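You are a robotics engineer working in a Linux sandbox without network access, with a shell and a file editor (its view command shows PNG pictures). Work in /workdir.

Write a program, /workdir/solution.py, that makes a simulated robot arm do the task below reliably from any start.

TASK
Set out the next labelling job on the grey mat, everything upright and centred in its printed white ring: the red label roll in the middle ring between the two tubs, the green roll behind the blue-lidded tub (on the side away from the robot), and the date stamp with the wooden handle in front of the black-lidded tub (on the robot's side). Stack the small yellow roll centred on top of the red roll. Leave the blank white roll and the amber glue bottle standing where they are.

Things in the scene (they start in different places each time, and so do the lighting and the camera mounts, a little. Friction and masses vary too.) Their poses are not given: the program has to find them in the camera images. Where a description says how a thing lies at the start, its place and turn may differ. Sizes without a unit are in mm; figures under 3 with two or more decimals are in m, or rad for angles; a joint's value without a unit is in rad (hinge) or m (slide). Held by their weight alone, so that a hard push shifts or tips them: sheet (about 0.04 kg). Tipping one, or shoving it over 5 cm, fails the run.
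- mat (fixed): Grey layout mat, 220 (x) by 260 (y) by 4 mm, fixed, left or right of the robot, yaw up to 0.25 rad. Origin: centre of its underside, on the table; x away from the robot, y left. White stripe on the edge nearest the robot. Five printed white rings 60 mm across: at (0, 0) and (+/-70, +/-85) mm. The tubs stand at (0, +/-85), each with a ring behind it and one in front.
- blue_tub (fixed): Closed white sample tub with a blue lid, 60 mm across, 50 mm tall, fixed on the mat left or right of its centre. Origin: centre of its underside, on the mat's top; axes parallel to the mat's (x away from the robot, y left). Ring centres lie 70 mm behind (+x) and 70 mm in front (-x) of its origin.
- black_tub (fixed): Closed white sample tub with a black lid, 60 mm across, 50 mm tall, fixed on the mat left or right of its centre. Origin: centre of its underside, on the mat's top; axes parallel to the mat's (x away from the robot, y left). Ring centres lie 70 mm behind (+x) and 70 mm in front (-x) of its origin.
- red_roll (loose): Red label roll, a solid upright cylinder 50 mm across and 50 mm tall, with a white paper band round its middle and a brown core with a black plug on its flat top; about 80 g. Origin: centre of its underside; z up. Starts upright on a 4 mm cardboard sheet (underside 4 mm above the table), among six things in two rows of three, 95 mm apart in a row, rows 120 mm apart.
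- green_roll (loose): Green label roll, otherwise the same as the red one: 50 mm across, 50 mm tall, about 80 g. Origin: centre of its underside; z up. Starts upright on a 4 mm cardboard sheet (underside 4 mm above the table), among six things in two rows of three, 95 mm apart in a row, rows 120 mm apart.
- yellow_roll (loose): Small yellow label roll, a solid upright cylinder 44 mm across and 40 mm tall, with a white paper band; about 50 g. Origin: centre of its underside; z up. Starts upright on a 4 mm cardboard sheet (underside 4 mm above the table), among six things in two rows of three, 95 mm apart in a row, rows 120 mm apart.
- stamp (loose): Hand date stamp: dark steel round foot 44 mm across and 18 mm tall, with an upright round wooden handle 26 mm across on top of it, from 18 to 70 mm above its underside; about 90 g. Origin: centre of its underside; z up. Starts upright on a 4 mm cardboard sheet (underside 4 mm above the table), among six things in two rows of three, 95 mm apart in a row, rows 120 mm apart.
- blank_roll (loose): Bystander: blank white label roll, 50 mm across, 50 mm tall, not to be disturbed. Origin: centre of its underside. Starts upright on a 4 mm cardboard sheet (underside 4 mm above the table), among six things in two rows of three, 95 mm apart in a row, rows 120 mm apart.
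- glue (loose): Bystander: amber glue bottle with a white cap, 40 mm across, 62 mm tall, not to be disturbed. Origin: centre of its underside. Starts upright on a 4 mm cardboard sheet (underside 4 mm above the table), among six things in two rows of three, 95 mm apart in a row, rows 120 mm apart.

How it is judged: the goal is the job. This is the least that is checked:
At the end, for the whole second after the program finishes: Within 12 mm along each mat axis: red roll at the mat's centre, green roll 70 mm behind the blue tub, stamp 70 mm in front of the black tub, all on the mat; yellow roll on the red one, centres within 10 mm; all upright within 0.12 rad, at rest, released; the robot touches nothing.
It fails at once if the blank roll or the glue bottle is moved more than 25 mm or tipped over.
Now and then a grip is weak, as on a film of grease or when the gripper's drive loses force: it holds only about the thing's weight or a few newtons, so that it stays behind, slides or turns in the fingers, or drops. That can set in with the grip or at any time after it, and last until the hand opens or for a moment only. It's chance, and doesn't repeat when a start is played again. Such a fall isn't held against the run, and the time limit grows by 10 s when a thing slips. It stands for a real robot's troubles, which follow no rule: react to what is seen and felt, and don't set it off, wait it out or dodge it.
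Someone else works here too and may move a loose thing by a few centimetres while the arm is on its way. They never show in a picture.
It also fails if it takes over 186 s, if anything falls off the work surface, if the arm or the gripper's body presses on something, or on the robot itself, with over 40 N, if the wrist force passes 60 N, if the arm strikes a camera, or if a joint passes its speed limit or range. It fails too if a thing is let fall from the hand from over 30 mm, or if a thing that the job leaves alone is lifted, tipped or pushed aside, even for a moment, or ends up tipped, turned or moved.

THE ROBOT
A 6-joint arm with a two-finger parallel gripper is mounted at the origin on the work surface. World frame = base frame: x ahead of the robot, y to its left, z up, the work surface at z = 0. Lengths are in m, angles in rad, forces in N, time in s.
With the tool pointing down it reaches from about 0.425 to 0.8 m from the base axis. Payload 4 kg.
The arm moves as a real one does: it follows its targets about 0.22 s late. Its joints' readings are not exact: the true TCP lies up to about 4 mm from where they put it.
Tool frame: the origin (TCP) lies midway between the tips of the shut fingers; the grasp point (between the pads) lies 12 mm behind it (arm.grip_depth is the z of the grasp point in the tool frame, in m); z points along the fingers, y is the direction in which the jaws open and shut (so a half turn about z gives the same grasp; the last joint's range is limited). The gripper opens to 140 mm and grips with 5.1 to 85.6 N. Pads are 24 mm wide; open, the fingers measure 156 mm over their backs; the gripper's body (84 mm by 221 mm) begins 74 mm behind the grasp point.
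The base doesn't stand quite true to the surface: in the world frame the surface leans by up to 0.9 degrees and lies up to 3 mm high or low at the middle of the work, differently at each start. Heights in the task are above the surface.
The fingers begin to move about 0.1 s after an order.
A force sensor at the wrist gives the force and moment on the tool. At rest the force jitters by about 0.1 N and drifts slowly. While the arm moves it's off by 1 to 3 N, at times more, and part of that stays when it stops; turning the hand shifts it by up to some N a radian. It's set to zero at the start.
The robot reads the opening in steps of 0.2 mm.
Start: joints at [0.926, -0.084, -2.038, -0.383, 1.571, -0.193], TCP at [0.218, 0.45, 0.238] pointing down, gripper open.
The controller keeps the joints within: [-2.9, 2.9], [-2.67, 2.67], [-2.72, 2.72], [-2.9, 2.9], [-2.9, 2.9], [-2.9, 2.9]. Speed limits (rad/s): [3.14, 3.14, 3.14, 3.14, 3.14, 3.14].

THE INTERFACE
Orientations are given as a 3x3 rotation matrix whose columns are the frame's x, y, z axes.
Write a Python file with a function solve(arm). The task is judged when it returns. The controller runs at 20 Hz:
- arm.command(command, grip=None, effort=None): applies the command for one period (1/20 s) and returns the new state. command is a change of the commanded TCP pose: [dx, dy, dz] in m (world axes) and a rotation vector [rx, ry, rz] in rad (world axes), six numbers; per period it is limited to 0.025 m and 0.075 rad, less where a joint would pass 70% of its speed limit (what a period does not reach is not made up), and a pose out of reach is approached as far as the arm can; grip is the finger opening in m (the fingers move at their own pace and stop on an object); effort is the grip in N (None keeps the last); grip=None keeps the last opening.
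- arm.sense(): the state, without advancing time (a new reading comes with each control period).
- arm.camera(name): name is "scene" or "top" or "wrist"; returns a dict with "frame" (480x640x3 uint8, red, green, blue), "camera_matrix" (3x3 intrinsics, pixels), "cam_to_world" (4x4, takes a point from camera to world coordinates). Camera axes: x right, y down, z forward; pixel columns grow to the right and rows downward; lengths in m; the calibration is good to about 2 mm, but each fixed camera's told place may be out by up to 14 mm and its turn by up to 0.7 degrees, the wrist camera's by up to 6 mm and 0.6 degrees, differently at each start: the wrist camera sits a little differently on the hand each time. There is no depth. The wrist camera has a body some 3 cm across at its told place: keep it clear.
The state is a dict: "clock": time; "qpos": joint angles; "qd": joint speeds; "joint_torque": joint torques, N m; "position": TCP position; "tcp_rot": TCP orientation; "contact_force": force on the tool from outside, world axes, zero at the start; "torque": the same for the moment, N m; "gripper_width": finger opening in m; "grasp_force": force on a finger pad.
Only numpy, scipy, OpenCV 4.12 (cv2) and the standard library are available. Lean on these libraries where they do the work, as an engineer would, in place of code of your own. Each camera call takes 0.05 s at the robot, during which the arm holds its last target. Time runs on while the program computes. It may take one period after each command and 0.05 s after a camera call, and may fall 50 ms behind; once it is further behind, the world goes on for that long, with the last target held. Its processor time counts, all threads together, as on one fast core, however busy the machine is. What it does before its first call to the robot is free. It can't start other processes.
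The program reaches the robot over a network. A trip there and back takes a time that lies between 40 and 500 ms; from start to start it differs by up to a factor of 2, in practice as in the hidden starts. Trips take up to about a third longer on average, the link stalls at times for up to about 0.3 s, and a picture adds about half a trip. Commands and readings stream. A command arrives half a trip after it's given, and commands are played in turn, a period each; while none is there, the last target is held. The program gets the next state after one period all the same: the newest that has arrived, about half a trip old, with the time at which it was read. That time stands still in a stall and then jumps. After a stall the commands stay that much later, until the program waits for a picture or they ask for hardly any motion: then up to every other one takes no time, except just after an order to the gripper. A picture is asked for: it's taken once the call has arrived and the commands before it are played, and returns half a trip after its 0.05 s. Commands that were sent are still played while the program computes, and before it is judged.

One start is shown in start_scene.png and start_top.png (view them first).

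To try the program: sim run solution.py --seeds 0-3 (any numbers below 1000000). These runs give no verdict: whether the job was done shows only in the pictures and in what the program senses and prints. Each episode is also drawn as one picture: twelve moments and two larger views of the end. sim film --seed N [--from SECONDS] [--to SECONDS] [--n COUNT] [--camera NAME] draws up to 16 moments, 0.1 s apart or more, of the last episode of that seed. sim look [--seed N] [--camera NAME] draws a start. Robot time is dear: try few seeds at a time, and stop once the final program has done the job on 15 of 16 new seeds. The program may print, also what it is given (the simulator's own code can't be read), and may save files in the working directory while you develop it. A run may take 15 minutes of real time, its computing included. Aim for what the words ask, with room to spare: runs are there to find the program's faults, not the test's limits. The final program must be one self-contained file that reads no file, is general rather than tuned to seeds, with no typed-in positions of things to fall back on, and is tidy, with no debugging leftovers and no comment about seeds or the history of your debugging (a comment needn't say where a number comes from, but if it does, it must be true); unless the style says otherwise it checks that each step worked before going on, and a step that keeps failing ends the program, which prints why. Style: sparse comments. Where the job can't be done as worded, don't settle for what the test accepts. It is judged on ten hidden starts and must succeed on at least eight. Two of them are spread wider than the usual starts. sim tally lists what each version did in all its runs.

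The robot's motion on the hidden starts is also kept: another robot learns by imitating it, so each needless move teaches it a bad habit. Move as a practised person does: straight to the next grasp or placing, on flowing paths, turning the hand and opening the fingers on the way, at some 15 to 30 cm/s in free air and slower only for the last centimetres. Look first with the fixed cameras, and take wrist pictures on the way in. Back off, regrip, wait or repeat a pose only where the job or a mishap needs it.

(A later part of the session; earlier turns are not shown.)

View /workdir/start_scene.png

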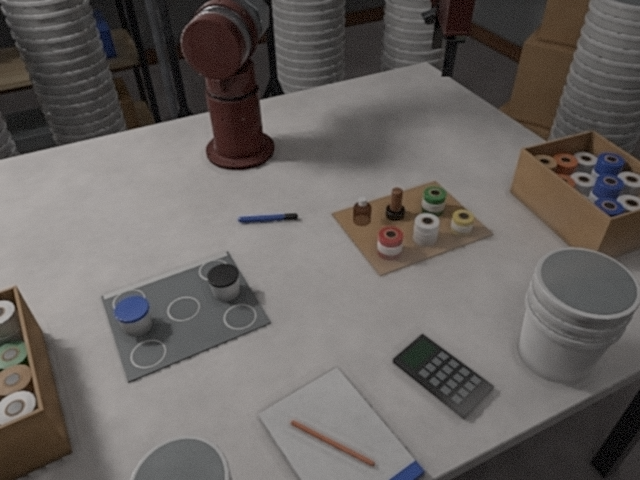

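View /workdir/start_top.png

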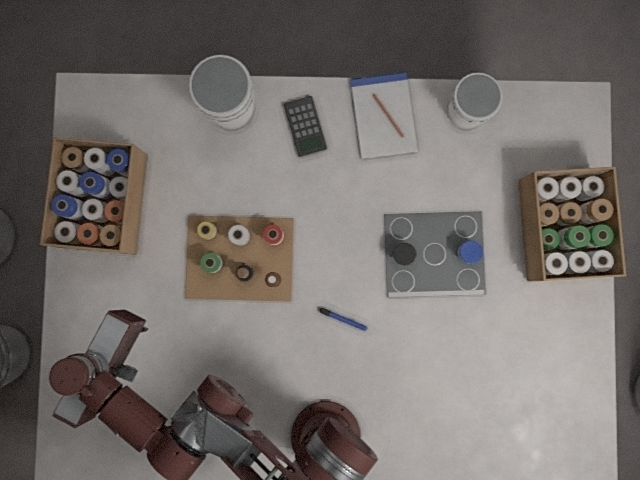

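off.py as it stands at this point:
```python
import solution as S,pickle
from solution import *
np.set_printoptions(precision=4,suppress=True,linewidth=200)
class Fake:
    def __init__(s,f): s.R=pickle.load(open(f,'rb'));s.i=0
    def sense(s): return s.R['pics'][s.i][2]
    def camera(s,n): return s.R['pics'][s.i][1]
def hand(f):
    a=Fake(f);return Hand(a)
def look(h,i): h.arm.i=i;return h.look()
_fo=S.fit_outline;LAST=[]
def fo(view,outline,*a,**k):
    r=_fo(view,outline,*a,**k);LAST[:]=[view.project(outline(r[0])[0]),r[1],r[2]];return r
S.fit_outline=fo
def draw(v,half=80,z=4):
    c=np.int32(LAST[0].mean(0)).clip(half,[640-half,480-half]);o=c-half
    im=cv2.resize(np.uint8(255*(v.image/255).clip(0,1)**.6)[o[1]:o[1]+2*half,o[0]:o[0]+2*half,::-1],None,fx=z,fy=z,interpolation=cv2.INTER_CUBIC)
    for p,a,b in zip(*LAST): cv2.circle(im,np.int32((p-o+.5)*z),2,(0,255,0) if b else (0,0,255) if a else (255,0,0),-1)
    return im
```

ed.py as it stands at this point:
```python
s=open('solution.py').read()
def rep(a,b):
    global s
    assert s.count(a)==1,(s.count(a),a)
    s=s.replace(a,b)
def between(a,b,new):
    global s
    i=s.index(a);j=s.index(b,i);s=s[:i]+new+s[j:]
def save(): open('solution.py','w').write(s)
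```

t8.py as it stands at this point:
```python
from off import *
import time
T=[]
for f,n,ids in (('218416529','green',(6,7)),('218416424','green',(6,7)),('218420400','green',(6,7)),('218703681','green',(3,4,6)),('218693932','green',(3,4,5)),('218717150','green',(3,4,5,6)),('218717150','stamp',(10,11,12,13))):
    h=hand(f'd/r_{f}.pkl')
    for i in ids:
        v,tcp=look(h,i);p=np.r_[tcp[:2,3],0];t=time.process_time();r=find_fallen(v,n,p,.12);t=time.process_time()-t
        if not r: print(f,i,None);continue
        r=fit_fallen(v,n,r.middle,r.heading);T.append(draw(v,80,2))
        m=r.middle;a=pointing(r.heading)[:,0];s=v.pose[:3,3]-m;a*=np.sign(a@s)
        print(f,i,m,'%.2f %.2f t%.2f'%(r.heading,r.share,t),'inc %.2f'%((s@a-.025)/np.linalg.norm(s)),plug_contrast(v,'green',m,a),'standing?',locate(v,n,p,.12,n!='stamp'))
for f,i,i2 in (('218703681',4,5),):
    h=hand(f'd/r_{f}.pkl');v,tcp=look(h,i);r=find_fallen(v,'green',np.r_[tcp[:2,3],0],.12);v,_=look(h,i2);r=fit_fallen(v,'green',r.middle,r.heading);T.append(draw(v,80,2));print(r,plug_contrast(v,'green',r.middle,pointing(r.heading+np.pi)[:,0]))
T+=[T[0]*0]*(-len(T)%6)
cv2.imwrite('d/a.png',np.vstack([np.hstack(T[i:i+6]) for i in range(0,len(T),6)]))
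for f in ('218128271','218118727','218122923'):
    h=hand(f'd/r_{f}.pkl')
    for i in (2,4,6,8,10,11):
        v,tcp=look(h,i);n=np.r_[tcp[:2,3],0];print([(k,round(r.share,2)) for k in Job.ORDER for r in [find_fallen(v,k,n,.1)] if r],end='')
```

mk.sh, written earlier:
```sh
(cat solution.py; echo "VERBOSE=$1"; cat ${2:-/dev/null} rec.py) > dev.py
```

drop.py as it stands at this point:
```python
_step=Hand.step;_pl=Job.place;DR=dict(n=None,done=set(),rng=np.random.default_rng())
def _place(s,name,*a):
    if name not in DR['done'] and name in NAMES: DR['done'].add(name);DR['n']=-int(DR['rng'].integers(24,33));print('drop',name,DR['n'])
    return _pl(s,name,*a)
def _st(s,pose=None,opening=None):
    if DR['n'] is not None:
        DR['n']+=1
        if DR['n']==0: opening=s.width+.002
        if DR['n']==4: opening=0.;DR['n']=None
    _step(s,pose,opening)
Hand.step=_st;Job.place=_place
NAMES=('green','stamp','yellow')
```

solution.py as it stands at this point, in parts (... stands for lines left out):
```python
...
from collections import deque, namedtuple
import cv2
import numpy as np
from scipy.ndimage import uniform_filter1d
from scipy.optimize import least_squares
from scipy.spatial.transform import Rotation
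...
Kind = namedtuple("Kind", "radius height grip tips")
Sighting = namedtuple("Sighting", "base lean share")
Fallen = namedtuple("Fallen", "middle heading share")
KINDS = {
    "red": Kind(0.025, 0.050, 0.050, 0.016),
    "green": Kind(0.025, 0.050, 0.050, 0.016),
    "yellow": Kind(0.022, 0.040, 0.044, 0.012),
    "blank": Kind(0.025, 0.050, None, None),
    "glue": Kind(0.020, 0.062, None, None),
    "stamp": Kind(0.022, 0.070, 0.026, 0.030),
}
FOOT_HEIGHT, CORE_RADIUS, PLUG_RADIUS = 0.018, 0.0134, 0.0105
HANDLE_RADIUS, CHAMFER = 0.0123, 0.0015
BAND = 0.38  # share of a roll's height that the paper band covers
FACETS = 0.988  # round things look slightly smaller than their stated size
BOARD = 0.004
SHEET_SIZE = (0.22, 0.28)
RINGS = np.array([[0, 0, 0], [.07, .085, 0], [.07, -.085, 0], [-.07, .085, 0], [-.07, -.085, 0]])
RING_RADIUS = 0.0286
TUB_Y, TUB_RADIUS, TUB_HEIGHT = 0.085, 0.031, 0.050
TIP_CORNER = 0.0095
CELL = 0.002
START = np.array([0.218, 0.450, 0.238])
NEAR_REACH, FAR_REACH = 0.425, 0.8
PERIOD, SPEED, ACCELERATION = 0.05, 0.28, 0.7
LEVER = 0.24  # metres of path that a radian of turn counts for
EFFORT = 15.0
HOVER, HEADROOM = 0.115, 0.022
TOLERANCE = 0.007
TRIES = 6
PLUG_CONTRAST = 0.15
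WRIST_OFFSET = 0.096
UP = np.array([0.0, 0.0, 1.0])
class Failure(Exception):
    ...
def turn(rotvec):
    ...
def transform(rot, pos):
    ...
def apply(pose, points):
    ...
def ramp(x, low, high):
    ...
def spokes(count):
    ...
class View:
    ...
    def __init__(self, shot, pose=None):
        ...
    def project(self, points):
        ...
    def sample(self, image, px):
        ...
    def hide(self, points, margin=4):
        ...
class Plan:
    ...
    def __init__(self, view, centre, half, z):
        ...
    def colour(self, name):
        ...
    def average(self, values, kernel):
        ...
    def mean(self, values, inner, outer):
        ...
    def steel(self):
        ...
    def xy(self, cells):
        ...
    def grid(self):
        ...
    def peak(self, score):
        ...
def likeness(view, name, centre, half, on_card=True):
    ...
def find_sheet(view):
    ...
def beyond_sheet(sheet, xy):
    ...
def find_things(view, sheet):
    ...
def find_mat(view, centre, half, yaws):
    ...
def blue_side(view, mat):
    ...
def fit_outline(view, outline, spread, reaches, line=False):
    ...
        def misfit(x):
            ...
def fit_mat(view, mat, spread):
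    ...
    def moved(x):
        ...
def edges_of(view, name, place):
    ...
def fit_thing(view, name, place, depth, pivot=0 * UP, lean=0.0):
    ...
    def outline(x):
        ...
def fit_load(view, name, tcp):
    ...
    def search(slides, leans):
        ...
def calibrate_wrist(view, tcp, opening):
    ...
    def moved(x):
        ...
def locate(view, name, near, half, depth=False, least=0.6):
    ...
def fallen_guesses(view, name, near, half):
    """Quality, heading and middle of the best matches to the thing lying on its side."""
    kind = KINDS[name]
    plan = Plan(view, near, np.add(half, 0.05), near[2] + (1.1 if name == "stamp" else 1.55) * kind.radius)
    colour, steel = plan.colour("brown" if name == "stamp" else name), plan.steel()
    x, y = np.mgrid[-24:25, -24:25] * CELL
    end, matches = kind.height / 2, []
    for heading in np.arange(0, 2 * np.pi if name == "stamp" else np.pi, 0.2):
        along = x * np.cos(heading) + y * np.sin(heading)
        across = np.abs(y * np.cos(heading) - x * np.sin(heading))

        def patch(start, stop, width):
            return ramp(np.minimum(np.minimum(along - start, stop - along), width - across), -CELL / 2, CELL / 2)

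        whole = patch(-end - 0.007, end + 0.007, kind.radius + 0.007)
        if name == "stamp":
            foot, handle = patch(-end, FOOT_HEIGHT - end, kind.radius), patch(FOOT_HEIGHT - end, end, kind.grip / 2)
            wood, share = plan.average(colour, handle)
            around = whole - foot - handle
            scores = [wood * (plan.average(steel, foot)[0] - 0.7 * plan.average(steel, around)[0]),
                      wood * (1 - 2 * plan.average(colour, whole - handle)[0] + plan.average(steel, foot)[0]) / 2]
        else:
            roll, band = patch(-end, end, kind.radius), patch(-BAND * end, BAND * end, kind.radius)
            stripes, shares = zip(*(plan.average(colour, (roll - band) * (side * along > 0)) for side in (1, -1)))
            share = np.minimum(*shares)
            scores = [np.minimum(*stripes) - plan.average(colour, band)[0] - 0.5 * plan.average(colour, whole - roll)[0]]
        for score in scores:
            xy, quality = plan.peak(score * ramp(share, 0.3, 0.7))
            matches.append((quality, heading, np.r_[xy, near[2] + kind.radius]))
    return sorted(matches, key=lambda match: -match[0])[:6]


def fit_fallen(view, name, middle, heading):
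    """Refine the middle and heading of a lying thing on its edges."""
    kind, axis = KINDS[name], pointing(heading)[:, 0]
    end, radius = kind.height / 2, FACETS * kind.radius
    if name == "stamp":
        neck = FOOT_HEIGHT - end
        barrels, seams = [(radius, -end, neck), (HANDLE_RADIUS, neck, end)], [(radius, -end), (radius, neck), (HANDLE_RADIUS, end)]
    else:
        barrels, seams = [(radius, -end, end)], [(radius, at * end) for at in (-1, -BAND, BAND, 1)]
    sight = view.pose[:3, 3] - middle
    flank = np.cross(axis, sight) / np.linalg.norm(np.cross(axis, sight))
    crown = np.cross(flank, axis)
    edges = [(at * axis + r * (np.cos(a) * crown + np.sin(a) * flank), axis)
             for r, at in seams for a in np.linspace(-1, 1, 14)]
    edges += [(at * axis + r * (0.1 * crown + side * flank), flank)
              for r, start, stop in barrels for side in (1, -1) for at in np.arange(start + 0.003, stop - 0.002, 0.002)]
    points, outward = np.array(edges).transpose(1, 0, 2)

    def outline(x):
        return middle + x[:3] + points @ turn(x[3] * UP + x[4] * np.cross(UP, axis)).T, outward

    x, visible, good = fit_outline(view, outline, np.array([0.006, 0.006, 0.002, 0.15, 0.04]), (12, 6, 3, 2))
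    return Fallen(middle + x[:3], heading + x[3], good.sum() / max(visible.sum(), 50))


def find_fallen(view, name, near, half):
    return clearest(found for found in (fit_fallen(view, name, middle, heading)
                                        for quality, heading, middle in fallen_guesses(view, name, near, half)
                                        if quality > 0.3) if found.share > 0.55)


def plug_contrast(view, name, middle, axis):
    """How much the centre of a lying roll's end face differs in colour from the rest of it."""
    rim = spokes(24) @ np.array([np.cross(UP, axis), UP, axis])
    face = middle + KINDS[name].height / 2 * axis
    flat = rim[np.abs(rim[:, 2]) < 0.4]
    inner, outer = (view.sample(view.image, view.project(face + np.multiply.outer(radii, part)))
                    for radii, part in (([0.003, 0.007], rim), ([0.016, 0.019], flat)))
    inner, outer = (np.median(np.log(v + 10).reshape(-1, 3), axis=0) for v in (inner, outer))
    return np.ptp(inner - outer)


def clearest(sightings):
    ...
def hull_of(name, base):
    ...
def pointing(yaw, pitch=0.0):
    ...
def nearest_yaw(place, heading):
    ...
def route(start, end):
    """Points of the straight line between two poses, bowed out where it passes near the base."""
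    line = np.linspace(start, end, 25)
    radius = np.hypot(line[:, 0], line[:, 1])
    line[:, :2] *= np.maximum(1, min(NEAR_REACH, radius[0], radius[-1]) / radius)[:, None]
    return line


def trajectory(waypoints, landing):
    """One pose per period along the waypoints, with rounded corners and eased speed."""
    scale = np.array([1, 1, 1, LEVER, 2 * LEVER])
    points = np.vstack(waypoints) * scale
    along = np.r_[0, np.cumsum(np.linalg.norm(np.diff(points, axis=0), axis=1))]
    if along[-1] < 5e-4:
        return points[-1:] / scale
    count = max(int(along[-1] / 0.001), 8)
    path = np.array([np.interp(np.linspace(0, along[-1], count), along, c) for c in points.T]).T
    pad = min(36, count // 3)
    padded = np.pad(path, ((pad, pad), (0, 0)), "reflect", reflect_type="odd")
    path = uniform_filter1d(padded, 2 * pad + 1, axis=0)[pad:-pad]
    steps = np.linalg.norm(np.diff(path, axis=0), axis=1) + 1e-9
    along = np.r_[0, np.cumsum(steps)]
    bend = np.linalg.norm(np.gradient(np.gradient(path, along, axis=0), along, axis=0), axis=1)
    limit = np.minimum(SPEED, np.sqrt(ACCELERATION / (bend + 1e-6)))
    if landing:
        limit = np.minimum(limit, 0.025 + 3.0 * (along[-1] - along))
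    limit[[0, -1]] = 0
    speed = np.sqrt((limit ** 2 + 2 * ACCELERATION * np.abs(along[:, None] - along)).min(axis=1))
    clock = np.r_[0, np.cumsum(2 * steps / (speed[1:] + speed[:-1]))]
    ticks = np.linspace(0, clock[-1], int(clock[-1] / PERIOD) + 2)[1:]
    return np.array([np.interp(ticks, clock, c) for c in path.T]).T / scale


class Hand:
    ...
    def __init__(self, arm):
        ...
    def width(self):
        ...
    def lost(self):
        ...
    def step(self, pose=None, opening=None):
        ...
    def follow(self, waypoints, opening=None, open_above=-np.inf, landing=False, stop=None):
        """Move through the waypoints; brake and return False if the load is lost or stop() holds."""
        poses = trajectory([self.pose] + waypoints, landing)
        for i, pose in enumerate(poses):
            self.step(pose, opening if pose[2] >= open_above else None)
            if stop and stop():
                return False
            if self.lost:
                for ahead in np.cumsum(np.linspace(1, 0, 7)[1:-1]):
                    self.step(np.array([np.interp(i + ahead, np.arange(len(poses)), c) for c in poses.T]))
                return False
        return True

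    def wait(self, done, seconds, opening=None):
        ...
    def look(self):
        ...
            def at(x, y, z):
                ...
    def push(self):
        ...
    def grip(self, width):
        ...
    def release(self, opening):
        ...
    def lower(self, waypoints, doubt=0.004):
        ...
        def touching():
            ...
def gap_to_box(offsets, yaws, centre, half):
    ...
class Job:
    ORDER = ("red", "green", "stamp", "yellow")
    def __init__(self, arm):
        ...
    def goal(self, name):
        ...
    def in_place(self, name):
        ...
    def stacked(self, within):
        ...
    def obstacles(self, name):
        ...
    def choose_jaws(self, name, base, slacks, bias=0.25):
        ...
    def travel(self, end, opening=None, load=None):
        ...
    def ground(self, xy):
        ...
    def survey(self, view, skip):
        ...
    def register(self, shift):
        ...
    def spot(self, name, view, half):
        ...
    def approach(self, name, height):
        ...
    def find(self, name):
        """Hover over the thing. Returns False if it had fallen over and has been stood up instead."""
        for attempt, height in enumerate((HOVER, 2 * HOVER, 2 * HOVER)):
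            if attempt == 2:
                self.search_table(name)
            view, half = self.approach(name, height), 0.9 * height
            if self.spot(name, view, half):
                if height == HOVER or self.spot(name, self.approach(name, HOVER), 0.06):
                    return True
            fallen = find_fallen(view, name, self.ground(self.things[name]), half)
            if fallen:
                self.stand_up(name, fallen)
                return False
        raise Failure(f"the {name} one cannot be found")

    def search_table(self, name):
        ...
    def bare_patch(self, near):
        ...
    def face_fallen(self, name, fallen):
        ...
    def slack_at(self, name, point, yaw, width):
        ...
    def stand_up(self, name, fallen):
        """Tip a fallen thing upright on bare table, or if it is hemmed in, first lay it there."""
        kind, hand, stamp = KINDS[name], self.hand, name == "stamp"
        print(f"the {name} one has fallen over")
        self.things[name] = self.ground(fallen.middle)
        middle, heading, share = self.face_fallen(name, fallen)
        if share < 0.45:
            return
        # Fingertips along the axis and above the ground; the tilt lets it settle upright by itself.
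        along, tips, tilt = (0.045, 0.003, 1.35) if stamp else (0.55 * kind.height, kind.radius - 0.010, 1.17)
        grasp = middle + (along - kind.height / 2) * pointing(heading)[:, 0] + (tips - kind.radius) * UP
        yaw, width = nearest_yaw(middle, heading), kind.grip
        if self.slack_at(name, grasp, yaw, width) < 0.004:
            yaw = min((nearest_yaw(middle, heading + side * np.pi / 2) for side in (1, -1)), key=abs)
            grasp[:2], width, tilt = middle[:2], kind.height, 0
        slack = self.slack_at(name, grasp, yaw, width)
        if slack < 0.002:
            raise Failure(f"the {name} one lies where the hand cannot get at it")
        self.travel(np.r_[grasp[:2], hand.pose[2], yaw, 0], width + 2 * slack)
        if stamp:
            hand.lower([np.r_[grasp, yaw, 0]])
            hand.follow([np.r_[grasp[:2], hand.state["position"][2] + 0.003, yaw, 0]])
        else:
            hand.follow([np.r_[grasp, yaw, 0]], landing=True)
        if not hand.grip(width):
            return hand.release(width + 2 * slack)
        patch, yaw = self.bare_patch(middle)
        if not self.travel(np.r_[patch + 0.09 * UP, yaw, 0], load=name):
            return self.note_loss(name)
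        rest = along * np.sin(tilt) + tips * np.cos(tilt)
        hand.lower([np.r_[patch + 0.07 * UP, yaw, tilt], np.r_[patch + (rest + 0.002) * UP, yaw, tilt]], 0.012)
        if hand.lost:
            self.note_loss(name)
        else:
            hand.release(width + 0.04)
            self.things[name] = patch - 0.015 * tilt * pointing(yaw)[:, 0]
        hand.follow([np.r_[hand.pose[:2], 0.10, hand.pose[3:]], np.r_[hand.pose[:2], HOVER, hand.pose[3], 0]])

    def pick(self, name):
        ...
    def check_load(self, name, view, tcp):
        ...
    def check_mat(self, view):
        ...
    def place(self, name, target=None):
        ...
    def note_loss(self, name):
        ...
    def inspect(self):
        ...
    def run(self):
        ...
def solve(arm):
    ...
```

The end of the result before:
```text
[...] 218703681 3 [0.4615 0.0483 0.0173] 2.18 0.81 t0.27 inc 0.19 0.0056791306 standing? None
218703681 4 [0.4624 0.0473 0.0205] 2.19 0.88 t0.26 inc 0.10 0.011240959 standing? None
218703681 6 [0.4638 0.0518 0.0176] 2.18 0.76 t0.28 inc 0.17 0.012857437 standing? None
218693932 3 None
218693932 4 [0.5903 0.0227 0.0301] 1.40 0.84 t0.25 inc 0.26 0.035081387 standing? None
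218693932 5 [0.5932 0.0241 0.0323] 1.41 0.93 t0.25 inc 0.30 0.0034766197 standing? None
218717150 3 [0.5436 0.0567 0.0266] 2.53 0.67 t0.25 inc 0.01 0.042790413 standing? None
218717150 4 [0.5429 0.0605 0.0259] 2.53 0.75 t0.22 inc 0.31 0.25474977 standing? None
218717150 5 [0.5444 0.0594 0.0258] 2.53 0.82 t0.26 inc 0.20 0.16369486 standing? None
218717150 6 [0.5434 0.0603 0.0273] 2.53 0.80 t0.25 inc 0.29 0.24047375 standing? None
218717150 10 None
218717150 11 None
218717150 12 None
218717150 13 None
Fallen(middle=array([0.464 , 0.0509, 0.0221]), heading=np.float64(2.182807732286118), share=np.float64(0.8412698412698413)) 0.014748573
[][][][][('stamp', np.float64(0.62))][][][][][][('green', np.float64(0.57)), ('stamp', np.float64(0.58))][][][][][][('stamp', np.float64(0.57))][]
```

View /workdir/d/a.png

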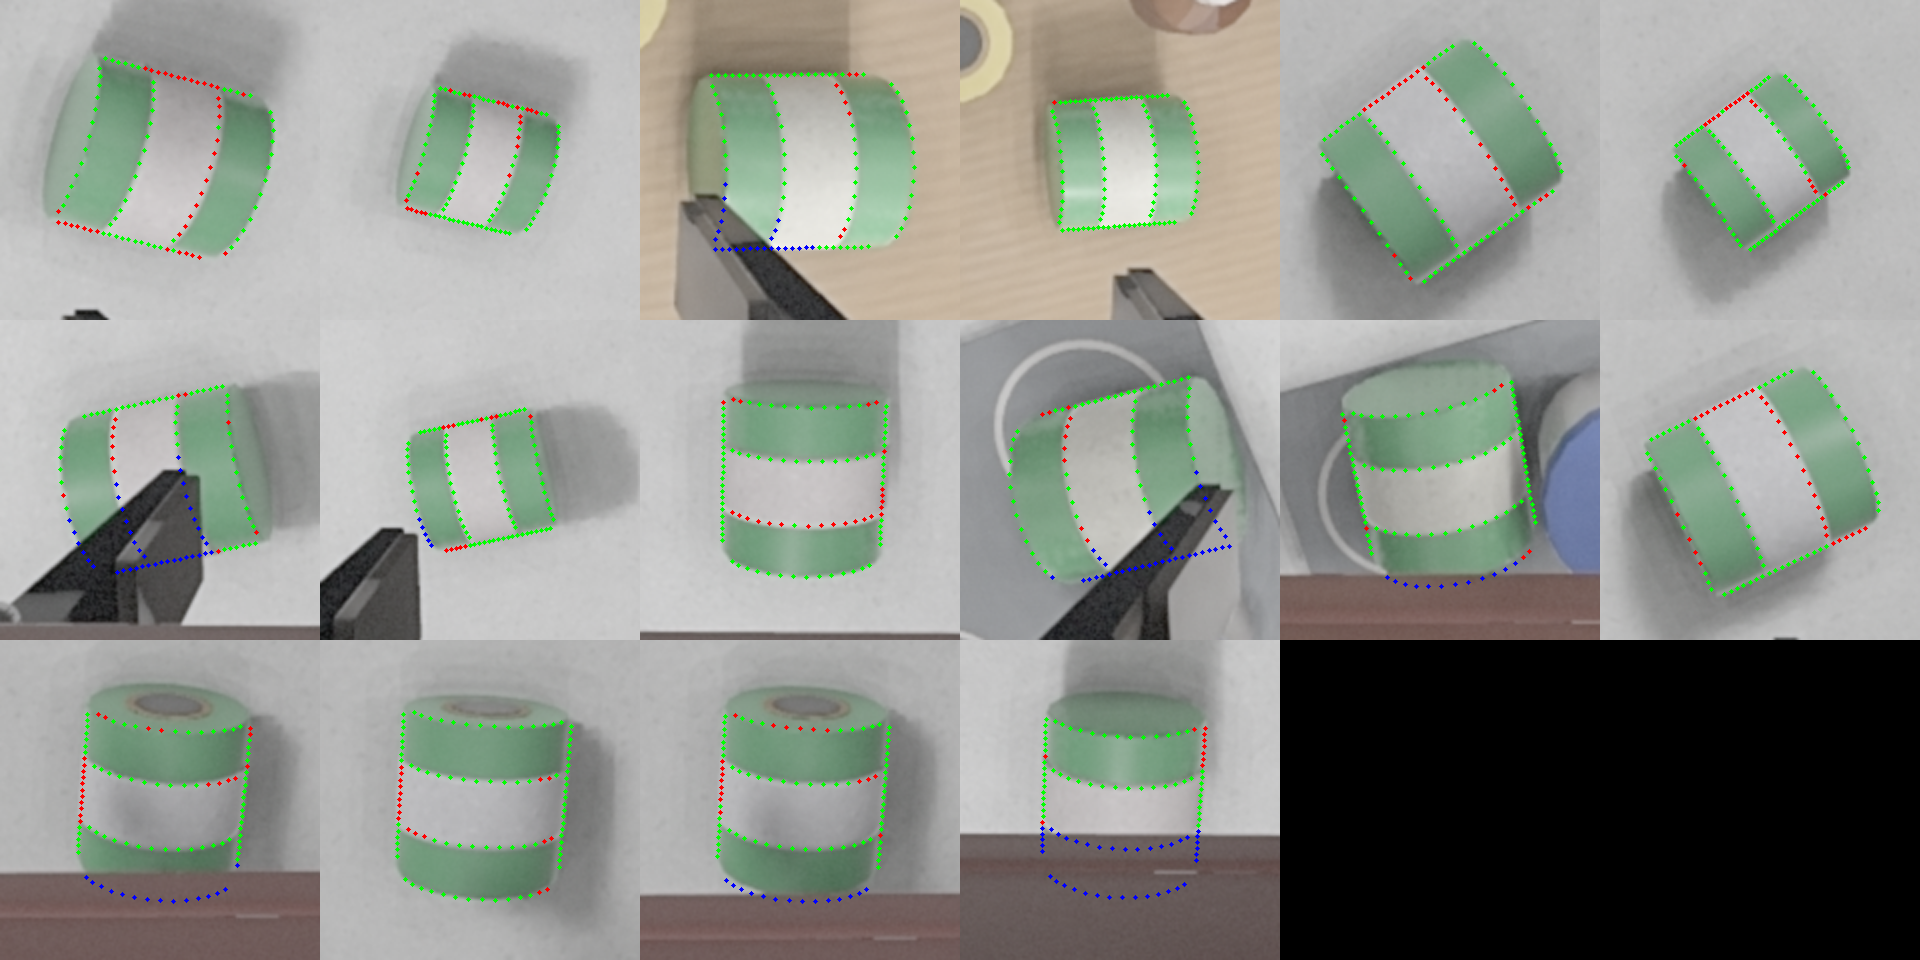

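```bash
cd /workdir; sed -i 's/^BAND = 0.38/BAND = 0.4/; s/^PLUG_CONTRAST = .*/PLUG_CONTRAST = 0.09/' solution.py; cat > t9.py <<'E'
from off import *
T=[]
h=hand('d/r_218717150.pkl')
for i in (10,11,12,13):
    v,tcp=look(h,i);p=np.r_[tcp[:2,3],0]
    for q,hd,m in fallen_guesses(v,'stamp',p,.17):
        r=fit_fallen(v,'stamp',m,hd);print(i,round(q,2),round(hd,2),m,r.middle,round(r.heading,2),round(r.share,2));T.append(draw(v,100,2)[::1,::1][40:360,40:360])
cv2.imwrite('d/a.png',np.vstack([np.hstack(T[i:i+6]) for i in range(0,len(T),6)]))
E
python3 t9.py
```

View /workdir/d/a.png

```text
10 0.69 1.8 [0.5012 0.2068 0.022 ] [0.5032 0.2095 0.0214] 1.78 0.47
10 0.67 3.0 [0.4692 0.1708 0.022 ] [0.4629 0.1621 0.0622] 3.08 0.28
10 0.67 2.8 [0.4712 0.1768 0.022 ] [0.4737 0.1724 0.0475] 2.74 0.26
10 0.66 1.6 [0.5072 0.2088 0.022 ] [0.5032 0.2096 0.0214] 1.77 0.45
10 0.66 2.0 [0.4972 0.2068 0.022 ] [0.5025 0.2083 0.0214] 1.8 0.48
10 0.65 3.2 [0.4692 0.1668 0.022 ] [0.4704 0.1662 0.0216] 3.36 0.44
11 0.71 1.8 [0.5061 0.2094 0.022 ] [0.5061 0.2097 0.0233] 1.79 0.39
11 0.69 2.0 [0.4901 0.2034 0.022 ] [0.4953 0.2037 0.019 ] 1.8 0.27
11 0.69 1.6 [0.5101 0.2094 0.022 ] [0.5076 0.2106 0.024 ] 1.76 0.4
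11 0.67 3.0 [0.4681 0.1714 0.022 ] [0.4674 0.1732 0.0218] 3.05 0.27
11 0.66 2.2 [0.4861 0.1994 0.022 ] [0.4911 0.2007 0.021 ] 2.13 0.33
11 0.65 2.8 [0.4701 0.1774 0.022 ] [0.4658 0.1734 0.031 ] 2.83 0.22
12 0.91 5.8 [0.4914 0.258  0.022 ] [0.4924 0.2568 0.022 ] 5.49 0.29
12 0.9 6.0 [0.4854 0.258  0.022 ] [0.4939 0.259  0.0224] 5.79 0.14
12 0.9 5.6 [0.4934 0.254  0.022 ] [0.4919 0.2569 0.022 ] 5.49 0.29
12 0.9 0.0 [0.4674 0.242  0.022 ] [0.4675 0.241  0.0221] 0.03 0.06
12 0.88 3.4 [0.3974 0.214  0.022 ] [0.3996 0.217  0.0221] 3.4 0.24
12 0.88 3.6 [0.4054 0.22   0.022 ] [0.4088 0.2212 0.022 ] 3.7 0.4
13 0.74 1.8 [0.4987 0.1998 0.022 ] [0.4994 0.2051 0.0314] 1.77 0.44
13 0.74 1.6 [0.5027 0.2038 0.022 ] [0.5024 0.2047 0.027 ] 1.66 0.25
13 0.73 2.0 [0.4947 0.1978 0.022 ] [0.4962 0.2027 0.0301] 1.91 0.33
13 0.71 5.8 [0.4407 0.1938 0.022 ] [0.4379 0.1961 0.0056] 5.82 0.25
13 0.71 2.2 [0.4907 0.1978 0.022 ] [0.4964 0.2054 0.0434] 1.95 0.38
13 0.68 3.0 [0.4687 0.1758 0.022 ] [0.4714 0.1721 0.0219] 3.16 0.3
```

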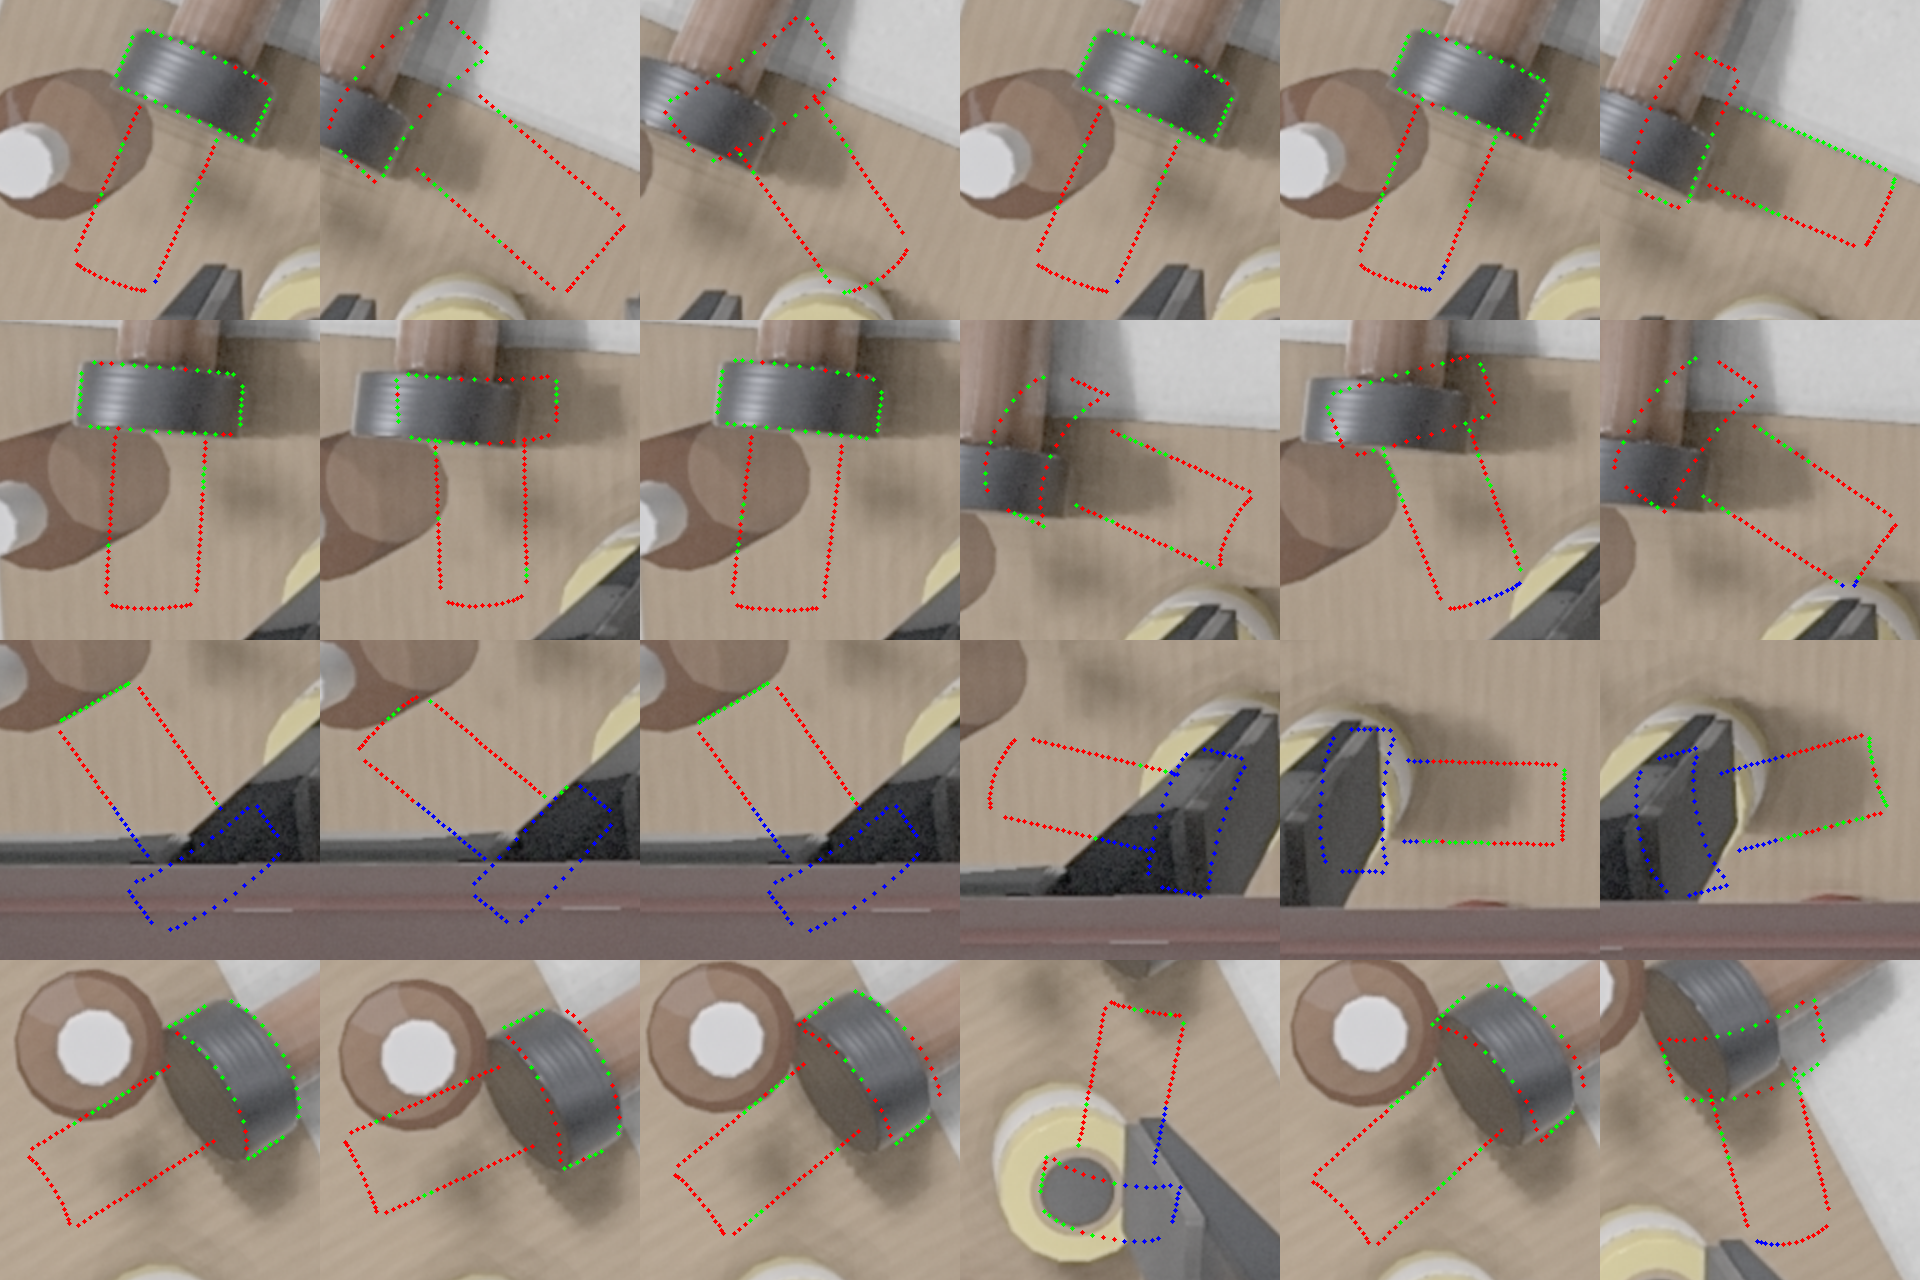

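```bash
cd /workdir; python3 - <<'E'
from ed import *
between('            wood, share = plan.average(colour, handle)','        else:\n            roll, band','''            wood, (dark, share) = plan.average(colour, handle)[0], plan.average(steel, foot)
            scores = [wood * (dark - 0.7 * plan.average(steel, whole - foot - handle)[0]),
                      wood * (1 + 0.3 * dark - 2.5 * plan.average(colour, whole - handle)[0])]
            share = np.minimum(share, plan.average(colour, handle)[1])
''')
between('def find_fallen(','def plug_contrast','''def find_fallen(view, name, near, half):
    fits = []
    for quality, heading, middle in fallen_guesses(view, name, near, half):
        if quality > 0.3:
            fits.append(fit_fallen(view, name, middle, heading))
            if name == "stamp":
                flipped = middle - (KINDS[name].height - FOOT_HEIGHT) * pointing(heading)[:, 0]
                fits.append(fit_fallen(view, name, flipped, heading + np.pi))
    return clearest(fit for fit in fits if fit.share > 0.6)


''')
rep('[:6]\n','[:8]\n')
rep('''    return Fallen(middle + x[:3], heading + x[3], good.sum() / max(visible.sum(), 50))''','''    return Fallen(middle + x[:3], heading + x[3], good.sum() / max(visible.sum(), 70) * (abs(x[2]) < 0.014))''')
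rep('hand.lower([np.r_[grasp, yaw, 0]])','hand.lower([np.r_[grasp, yaw, 0]], 0.008)')
save()
E
sed -i 's/p,.12);t=/p,.17);t=/' t8.py; python3 t8.py
```

View /workdir/d/a.png

```text
218416529 6 [ 0.4707 -0.0273  0.0185] 0.74 0.72 t0.30 inc 0.21 0.0101623535 standing? None
218416529 7 [ 0.4723 -0.03    0.0162] 0.74 0.86 t0.31 inc 0.17 0.008155823 standing? None
218416424 6 [ 0.533  -0.1684  0.0302] 1.30 0.99 t0.33 inc 0.21 0.10440683 standing? None
218416424 7 [ 0.5321 -0.1678  0.0296] 1.30 0.99 t0.33 inc 0.12 0.023785591 standing? None
218420400 6 [0.5538 0.0279 0.0238] 2.62 0.89 t0.32 inc -0.03 0.09467983 standing? None
218420400 7 [0.5526 0.0279 0.0246] 2.62 0.86 t0.30 inc 0.00 0.05781603 standing? None
218703681 3 [0.4616 0.0482 0.0176] 2.18 0.81 t0.30 inc 0.19 0.0074334145 standing? None
218703681 4 [0.4613 0.048  0.0161] 2.18 0.82 t0.30 inc 0.10 0.010211468 standing? None
218703681 6 [0.4635 0.0523 0.0165] 2.18 0.87 t0.31 inc 0.17 0.018649578 standing? None
218693932 3 None
218693932 4 [0.5903 0.0244 0.0272] 1.40 0.83 t0.30 inc 0.26 0.05788803 standing? None
218693932 5 [0.5931 0.0235 0.0317] 1.40 0.93 t0.30 inc 0.30 0.012061596 standing? None
218717150 3 [0.5433 0.0566 0.0256] 2.53 0.82 t0.31 inc 0.01 0.04864359 standing? None
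218717150 4 [0.5443 0.0597 0.0267] 2.53 0.83 t0.27 inc 0.30 0.25283003 standing? None
218717150 5 [0.5445 0.0593 0.0258] 2.53 0.87 t0.30 inc 0.20 0.1606183 standing? None
218717150 6 [0.5444 0.0596 0.0269] 2.53 0.84 t0.29 inc 0.28 0.24159479 standing? None
218717150 10 [0.5114 0.1589 0.0219] 4.94 0.92 t0.85 inc -0.01 0.36244822 standing? None
218717150 11 [0.5164 0.1599 0.0134] 4.91 0.87 t0.88 inc 0.02 0.22650146 standing? None
218717150 12 [0.517  0.1599 0.0128] 4.91 0.85 t0.85 inc 0.03 0.21894693 standing? None
218717150 13 [0.5102 0.1564 0.0187] 4.93 0.87 t0.87 inc 0.12 0.15972686 standing? None
Fallen(middle=array([0.4627, 0.0541, 0.017 ]), heading=np.float64(2.171338910290578), share=np.float64(0.7857142857142857)) 0.0026807785
[][][][][('stamp', np.float64(0.62))][][][][][][('green', np.float64(0.62))][][][][][][][]
```

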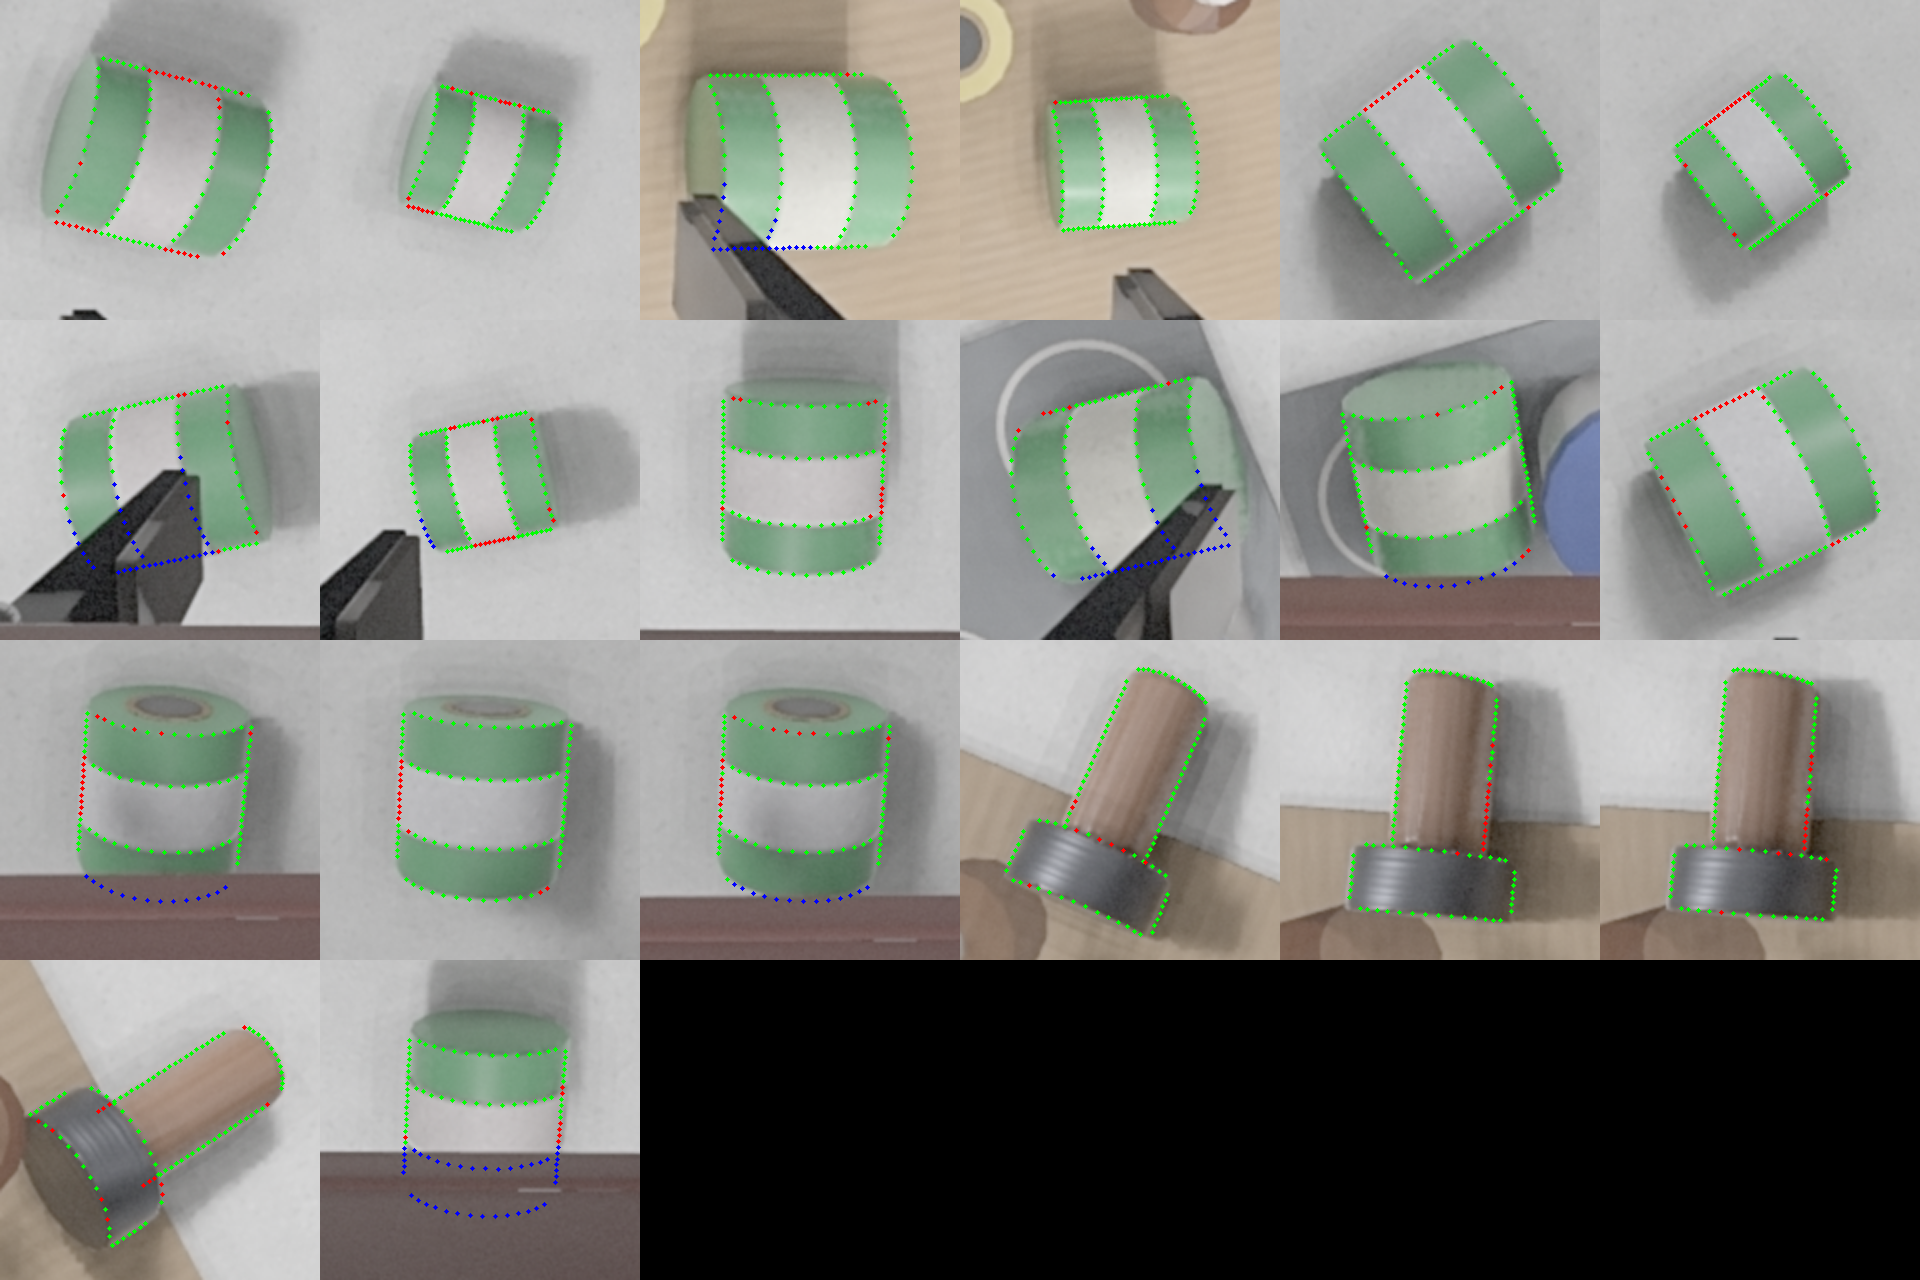

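```bash
cd /workdir; python3 - <<'E'
from ed import *
rep('fit.share > 0.6)','fit.share > 0.65)')
rep('if share < 0.45:','if share < 0.55:')
rep('''        yaw, width = nearest_yaw(middle, heading), kind.grip
''','''        if stamp:
            grasp[2] = self.things[name][2] + tips
        yaw, width = nearest_yaw(middle, heading), kind.grip
''')
rep('self.ground(self.things[name]), half)\n            if fallen','self.ground(self.things[name]), half + 0.04)\n            if fallen')
rep('def trajectory(waypoints, landing):','def trajectory(waypoints, top_speed, landing):')
rep('np.minimum(SPEED, np.sqrt','np.minimum(top_speed, np.sqrt')
rep('trajectory([self.pose] + waypoints, landing)','trajectory([self.pose] + waypoints, CARRY_SPEED if self.held_width else SPEED, landing)')
rep('PERIOD, SPEED, ACCELERATION = 0.05, 0.28, 0.7','PERIOD, SPEED, CARRY_SPEED, ACCELERATION = 0.05, 0.28, 0.23, 0.7')
save()
E
sed -i "s/NAMES=.*/NAMES=('green','stamp','yellow')/; s/integers(24,33)/integers(26,40)/" drop.py; sh mk.sh 0 drop.py; sim run dev.py --seeds 5,8,9 || sim run dev.py --seeds 7-9
```

```text
seed 5: ran (30.03 s, 3.09 s of it while the program computed)
  peaks (forces smoothed over 0.04 s; joint_speed as a share of its limit): {'wrist_N': 9.51, 'joint_speed': 0.32}
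  printed:
    4.2 register [-0.0062  0.0025 -0.0015]
    4.2 spot red True {'green': array([-6.,  3., -1.]), 'yellow': array([-8.,  2., -1.]), 'blank': array([-6.,  3., -1.]), 'glue': array([-6.,  3., -1.]), 'stamp': array([-6.,  3., -1.])}
    9.7 check_load ('red', array([-0.    ,  0.0002,  0.0167]))
    11.9 lower (True, 'dz 0.4', array([-0.4152,  0.1703,  6.0011]))
    15.8 spot green True {}
    drop green -39
    the green one slipped from the fingers
    22.1 spot green False {}
    23.9 spot green False {}
    27.9 spot green False {}
    stopped: the green one cannot be found
    d/r_218954744.pkl
seed 8: ran (107.55 s, 2.5 s of it while the program computed)
  peaks (forces smoothed over 0.04 s; joint_speed as a share of its limit): {'wrist_N': 13.32, 'joint_speed': 0.35}
  printed:
    5.6 register [-0.0041  0.0083 -0.0035]
    5.6 spot red True {'red': array([-4.,  8., -3.]), 'green': array([-2.,  8., -3.]), 'yellow': array([-4., 10., -3.]), 'blank': array([-4.,  8., -3.]), 'glue': array([-4.,  8., -3.]), 'stamp': array([-5.,  8., -3.])}
    the red one slipped from the fingers
    10.0 spot red True {}
    16.2 check_load ('red', array([ 0.0017, -0.0001,  0.0134]))
    17.9 lower (True, 'dz 1.6', array([-0.8604, -0.3174,  2.8927]))
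    21.7 spot green True {}
    drop green -34
    the green one slipped from the fingers
    28.1 spot green True {'green': array([ 35., -20.,  -5.])}
    32.9 check_load ('green', array([ 0.0019, -0.    ,  0.0145]))
    34.9 lower (True, 'dz 1.3', array([-0.4396, -0.0968,  1.542 ]))
    39.0 spot stamp True {}
    drop stamp -32
    the stamp one slipped from the fingers
    45.3 spot stamp False {}
    46.1 find_fallen Fallen(middle=array([0.5175, 0.0044, 0.0172]), heading=np.float64(5.979258032815286), share=np.float64(0.7019230769230769))
    the stamp one has fallen over
    50.4 lower (True, 'dz 1.0', array([-0.1089,  1.4056,  0.1821]))
    51.4 bare_patch (array([ 0.3135,  0.3228, -0.0026]), np.float64(-0.8499999999999979))
    58.7 lower (True, 'dz -0.3', array([-0.3767,  0.0795,  5.9823]))
    63.3 spot stamp True {'stamp': array([-3.,  6., -0.])}
    67.3 check_load ('stamp', array([-0.0003, -0.0002,  0.0342]))
    70.0 lower (True, 'dz -2.6', array([-1.1361,  0.8889,  6.0258]))
    73.7 spot yellow True {'glue': array([  2., -12.,   0.])}
    drop yellow -38
    the yellow one slipped from the fingers
    80.2 spot yellow False {'glue': array([-2., 12.,  0.])}
    80.4 find_fallen Fallen(middle=array([0.5284, 0.0932, 0.0161]), heading=np.float64(0.851534703522998), share=np.float64(0.8961038961038961))
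    the yellow one has fallen over
    82.9 plug_contrast 0.23134851
    85.2 bare_patch (array([ 0.3442, -0.2899, -0.0035]), np.float64(0.6500000000000008))
    91.8 lower (True, 'dz 1.3', array([ 0.3854,  0.0323, -0.8268]))
    96.3 spot yellow True {}
    102.0 check_load ('yellow', array([ 0.0006, -0.0002,  0.013 ]))
    103.9 lower (True, 'dz 1.2', array([-0.705 ,  0.4578,  1.105 ]))
    106.0 inspect ([], {'red': array([ 1.3,  0.6, -0. ]), 'green': array([ 1.4,  0.6, -0. ]), 'stamp': array([ 2.1, -1.2, -0. ]), 'yellow': array([ 2.5,  1.1, -0. ])})
    the job is set out
    d/r_219001191.pkl
seed 9: ran (30.81 s, 3.04 s of it while the program computed)
  peaks (forces smoothed over 0.04 s; joint_speed as a share of its limit): {'wrist_N': 10.72, 'joint_speed': 0.24}
  printed:
    4.3 register [-0.0186 -0.0039 -0.005 ]
    4.3 spot red True {'red': array([-19.,  -4.,  -5.]), 'green': array([-19.,  -4.,  -5.]), 'yellow': array([-19.,  -4.,  -5.]), 'blank': array([-19.,  -4.,  -5.]), 'glue': array([-19.,  -2.,  -5.]), 'stamp': array([-19.,  -4.,  -5.])}
    10.0 check_load ('red', array([-0.0008, -0.0002,  0.0163]))
    11.9 lower (True, 'dz 1.4', array([-1.5685,  0.0325,  3.0221]))
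    15.2 spot green True {}
    drop green -39
    the green one slipped from the fingers
    22.1 spot green False {}
    24.1 spot green False {}
    28.5 spot green False {}
    stopped: the green one cannot be found
    d/r_218956824.pkl
seed 5 drawn, picture: /workdir/pics/film_17_5.png
seed 8 drawn, picture: /workdir/pics/film_17_8.png
seed 9 drawn, picture: /workdir/pics/film_17_9.png
3 run
```

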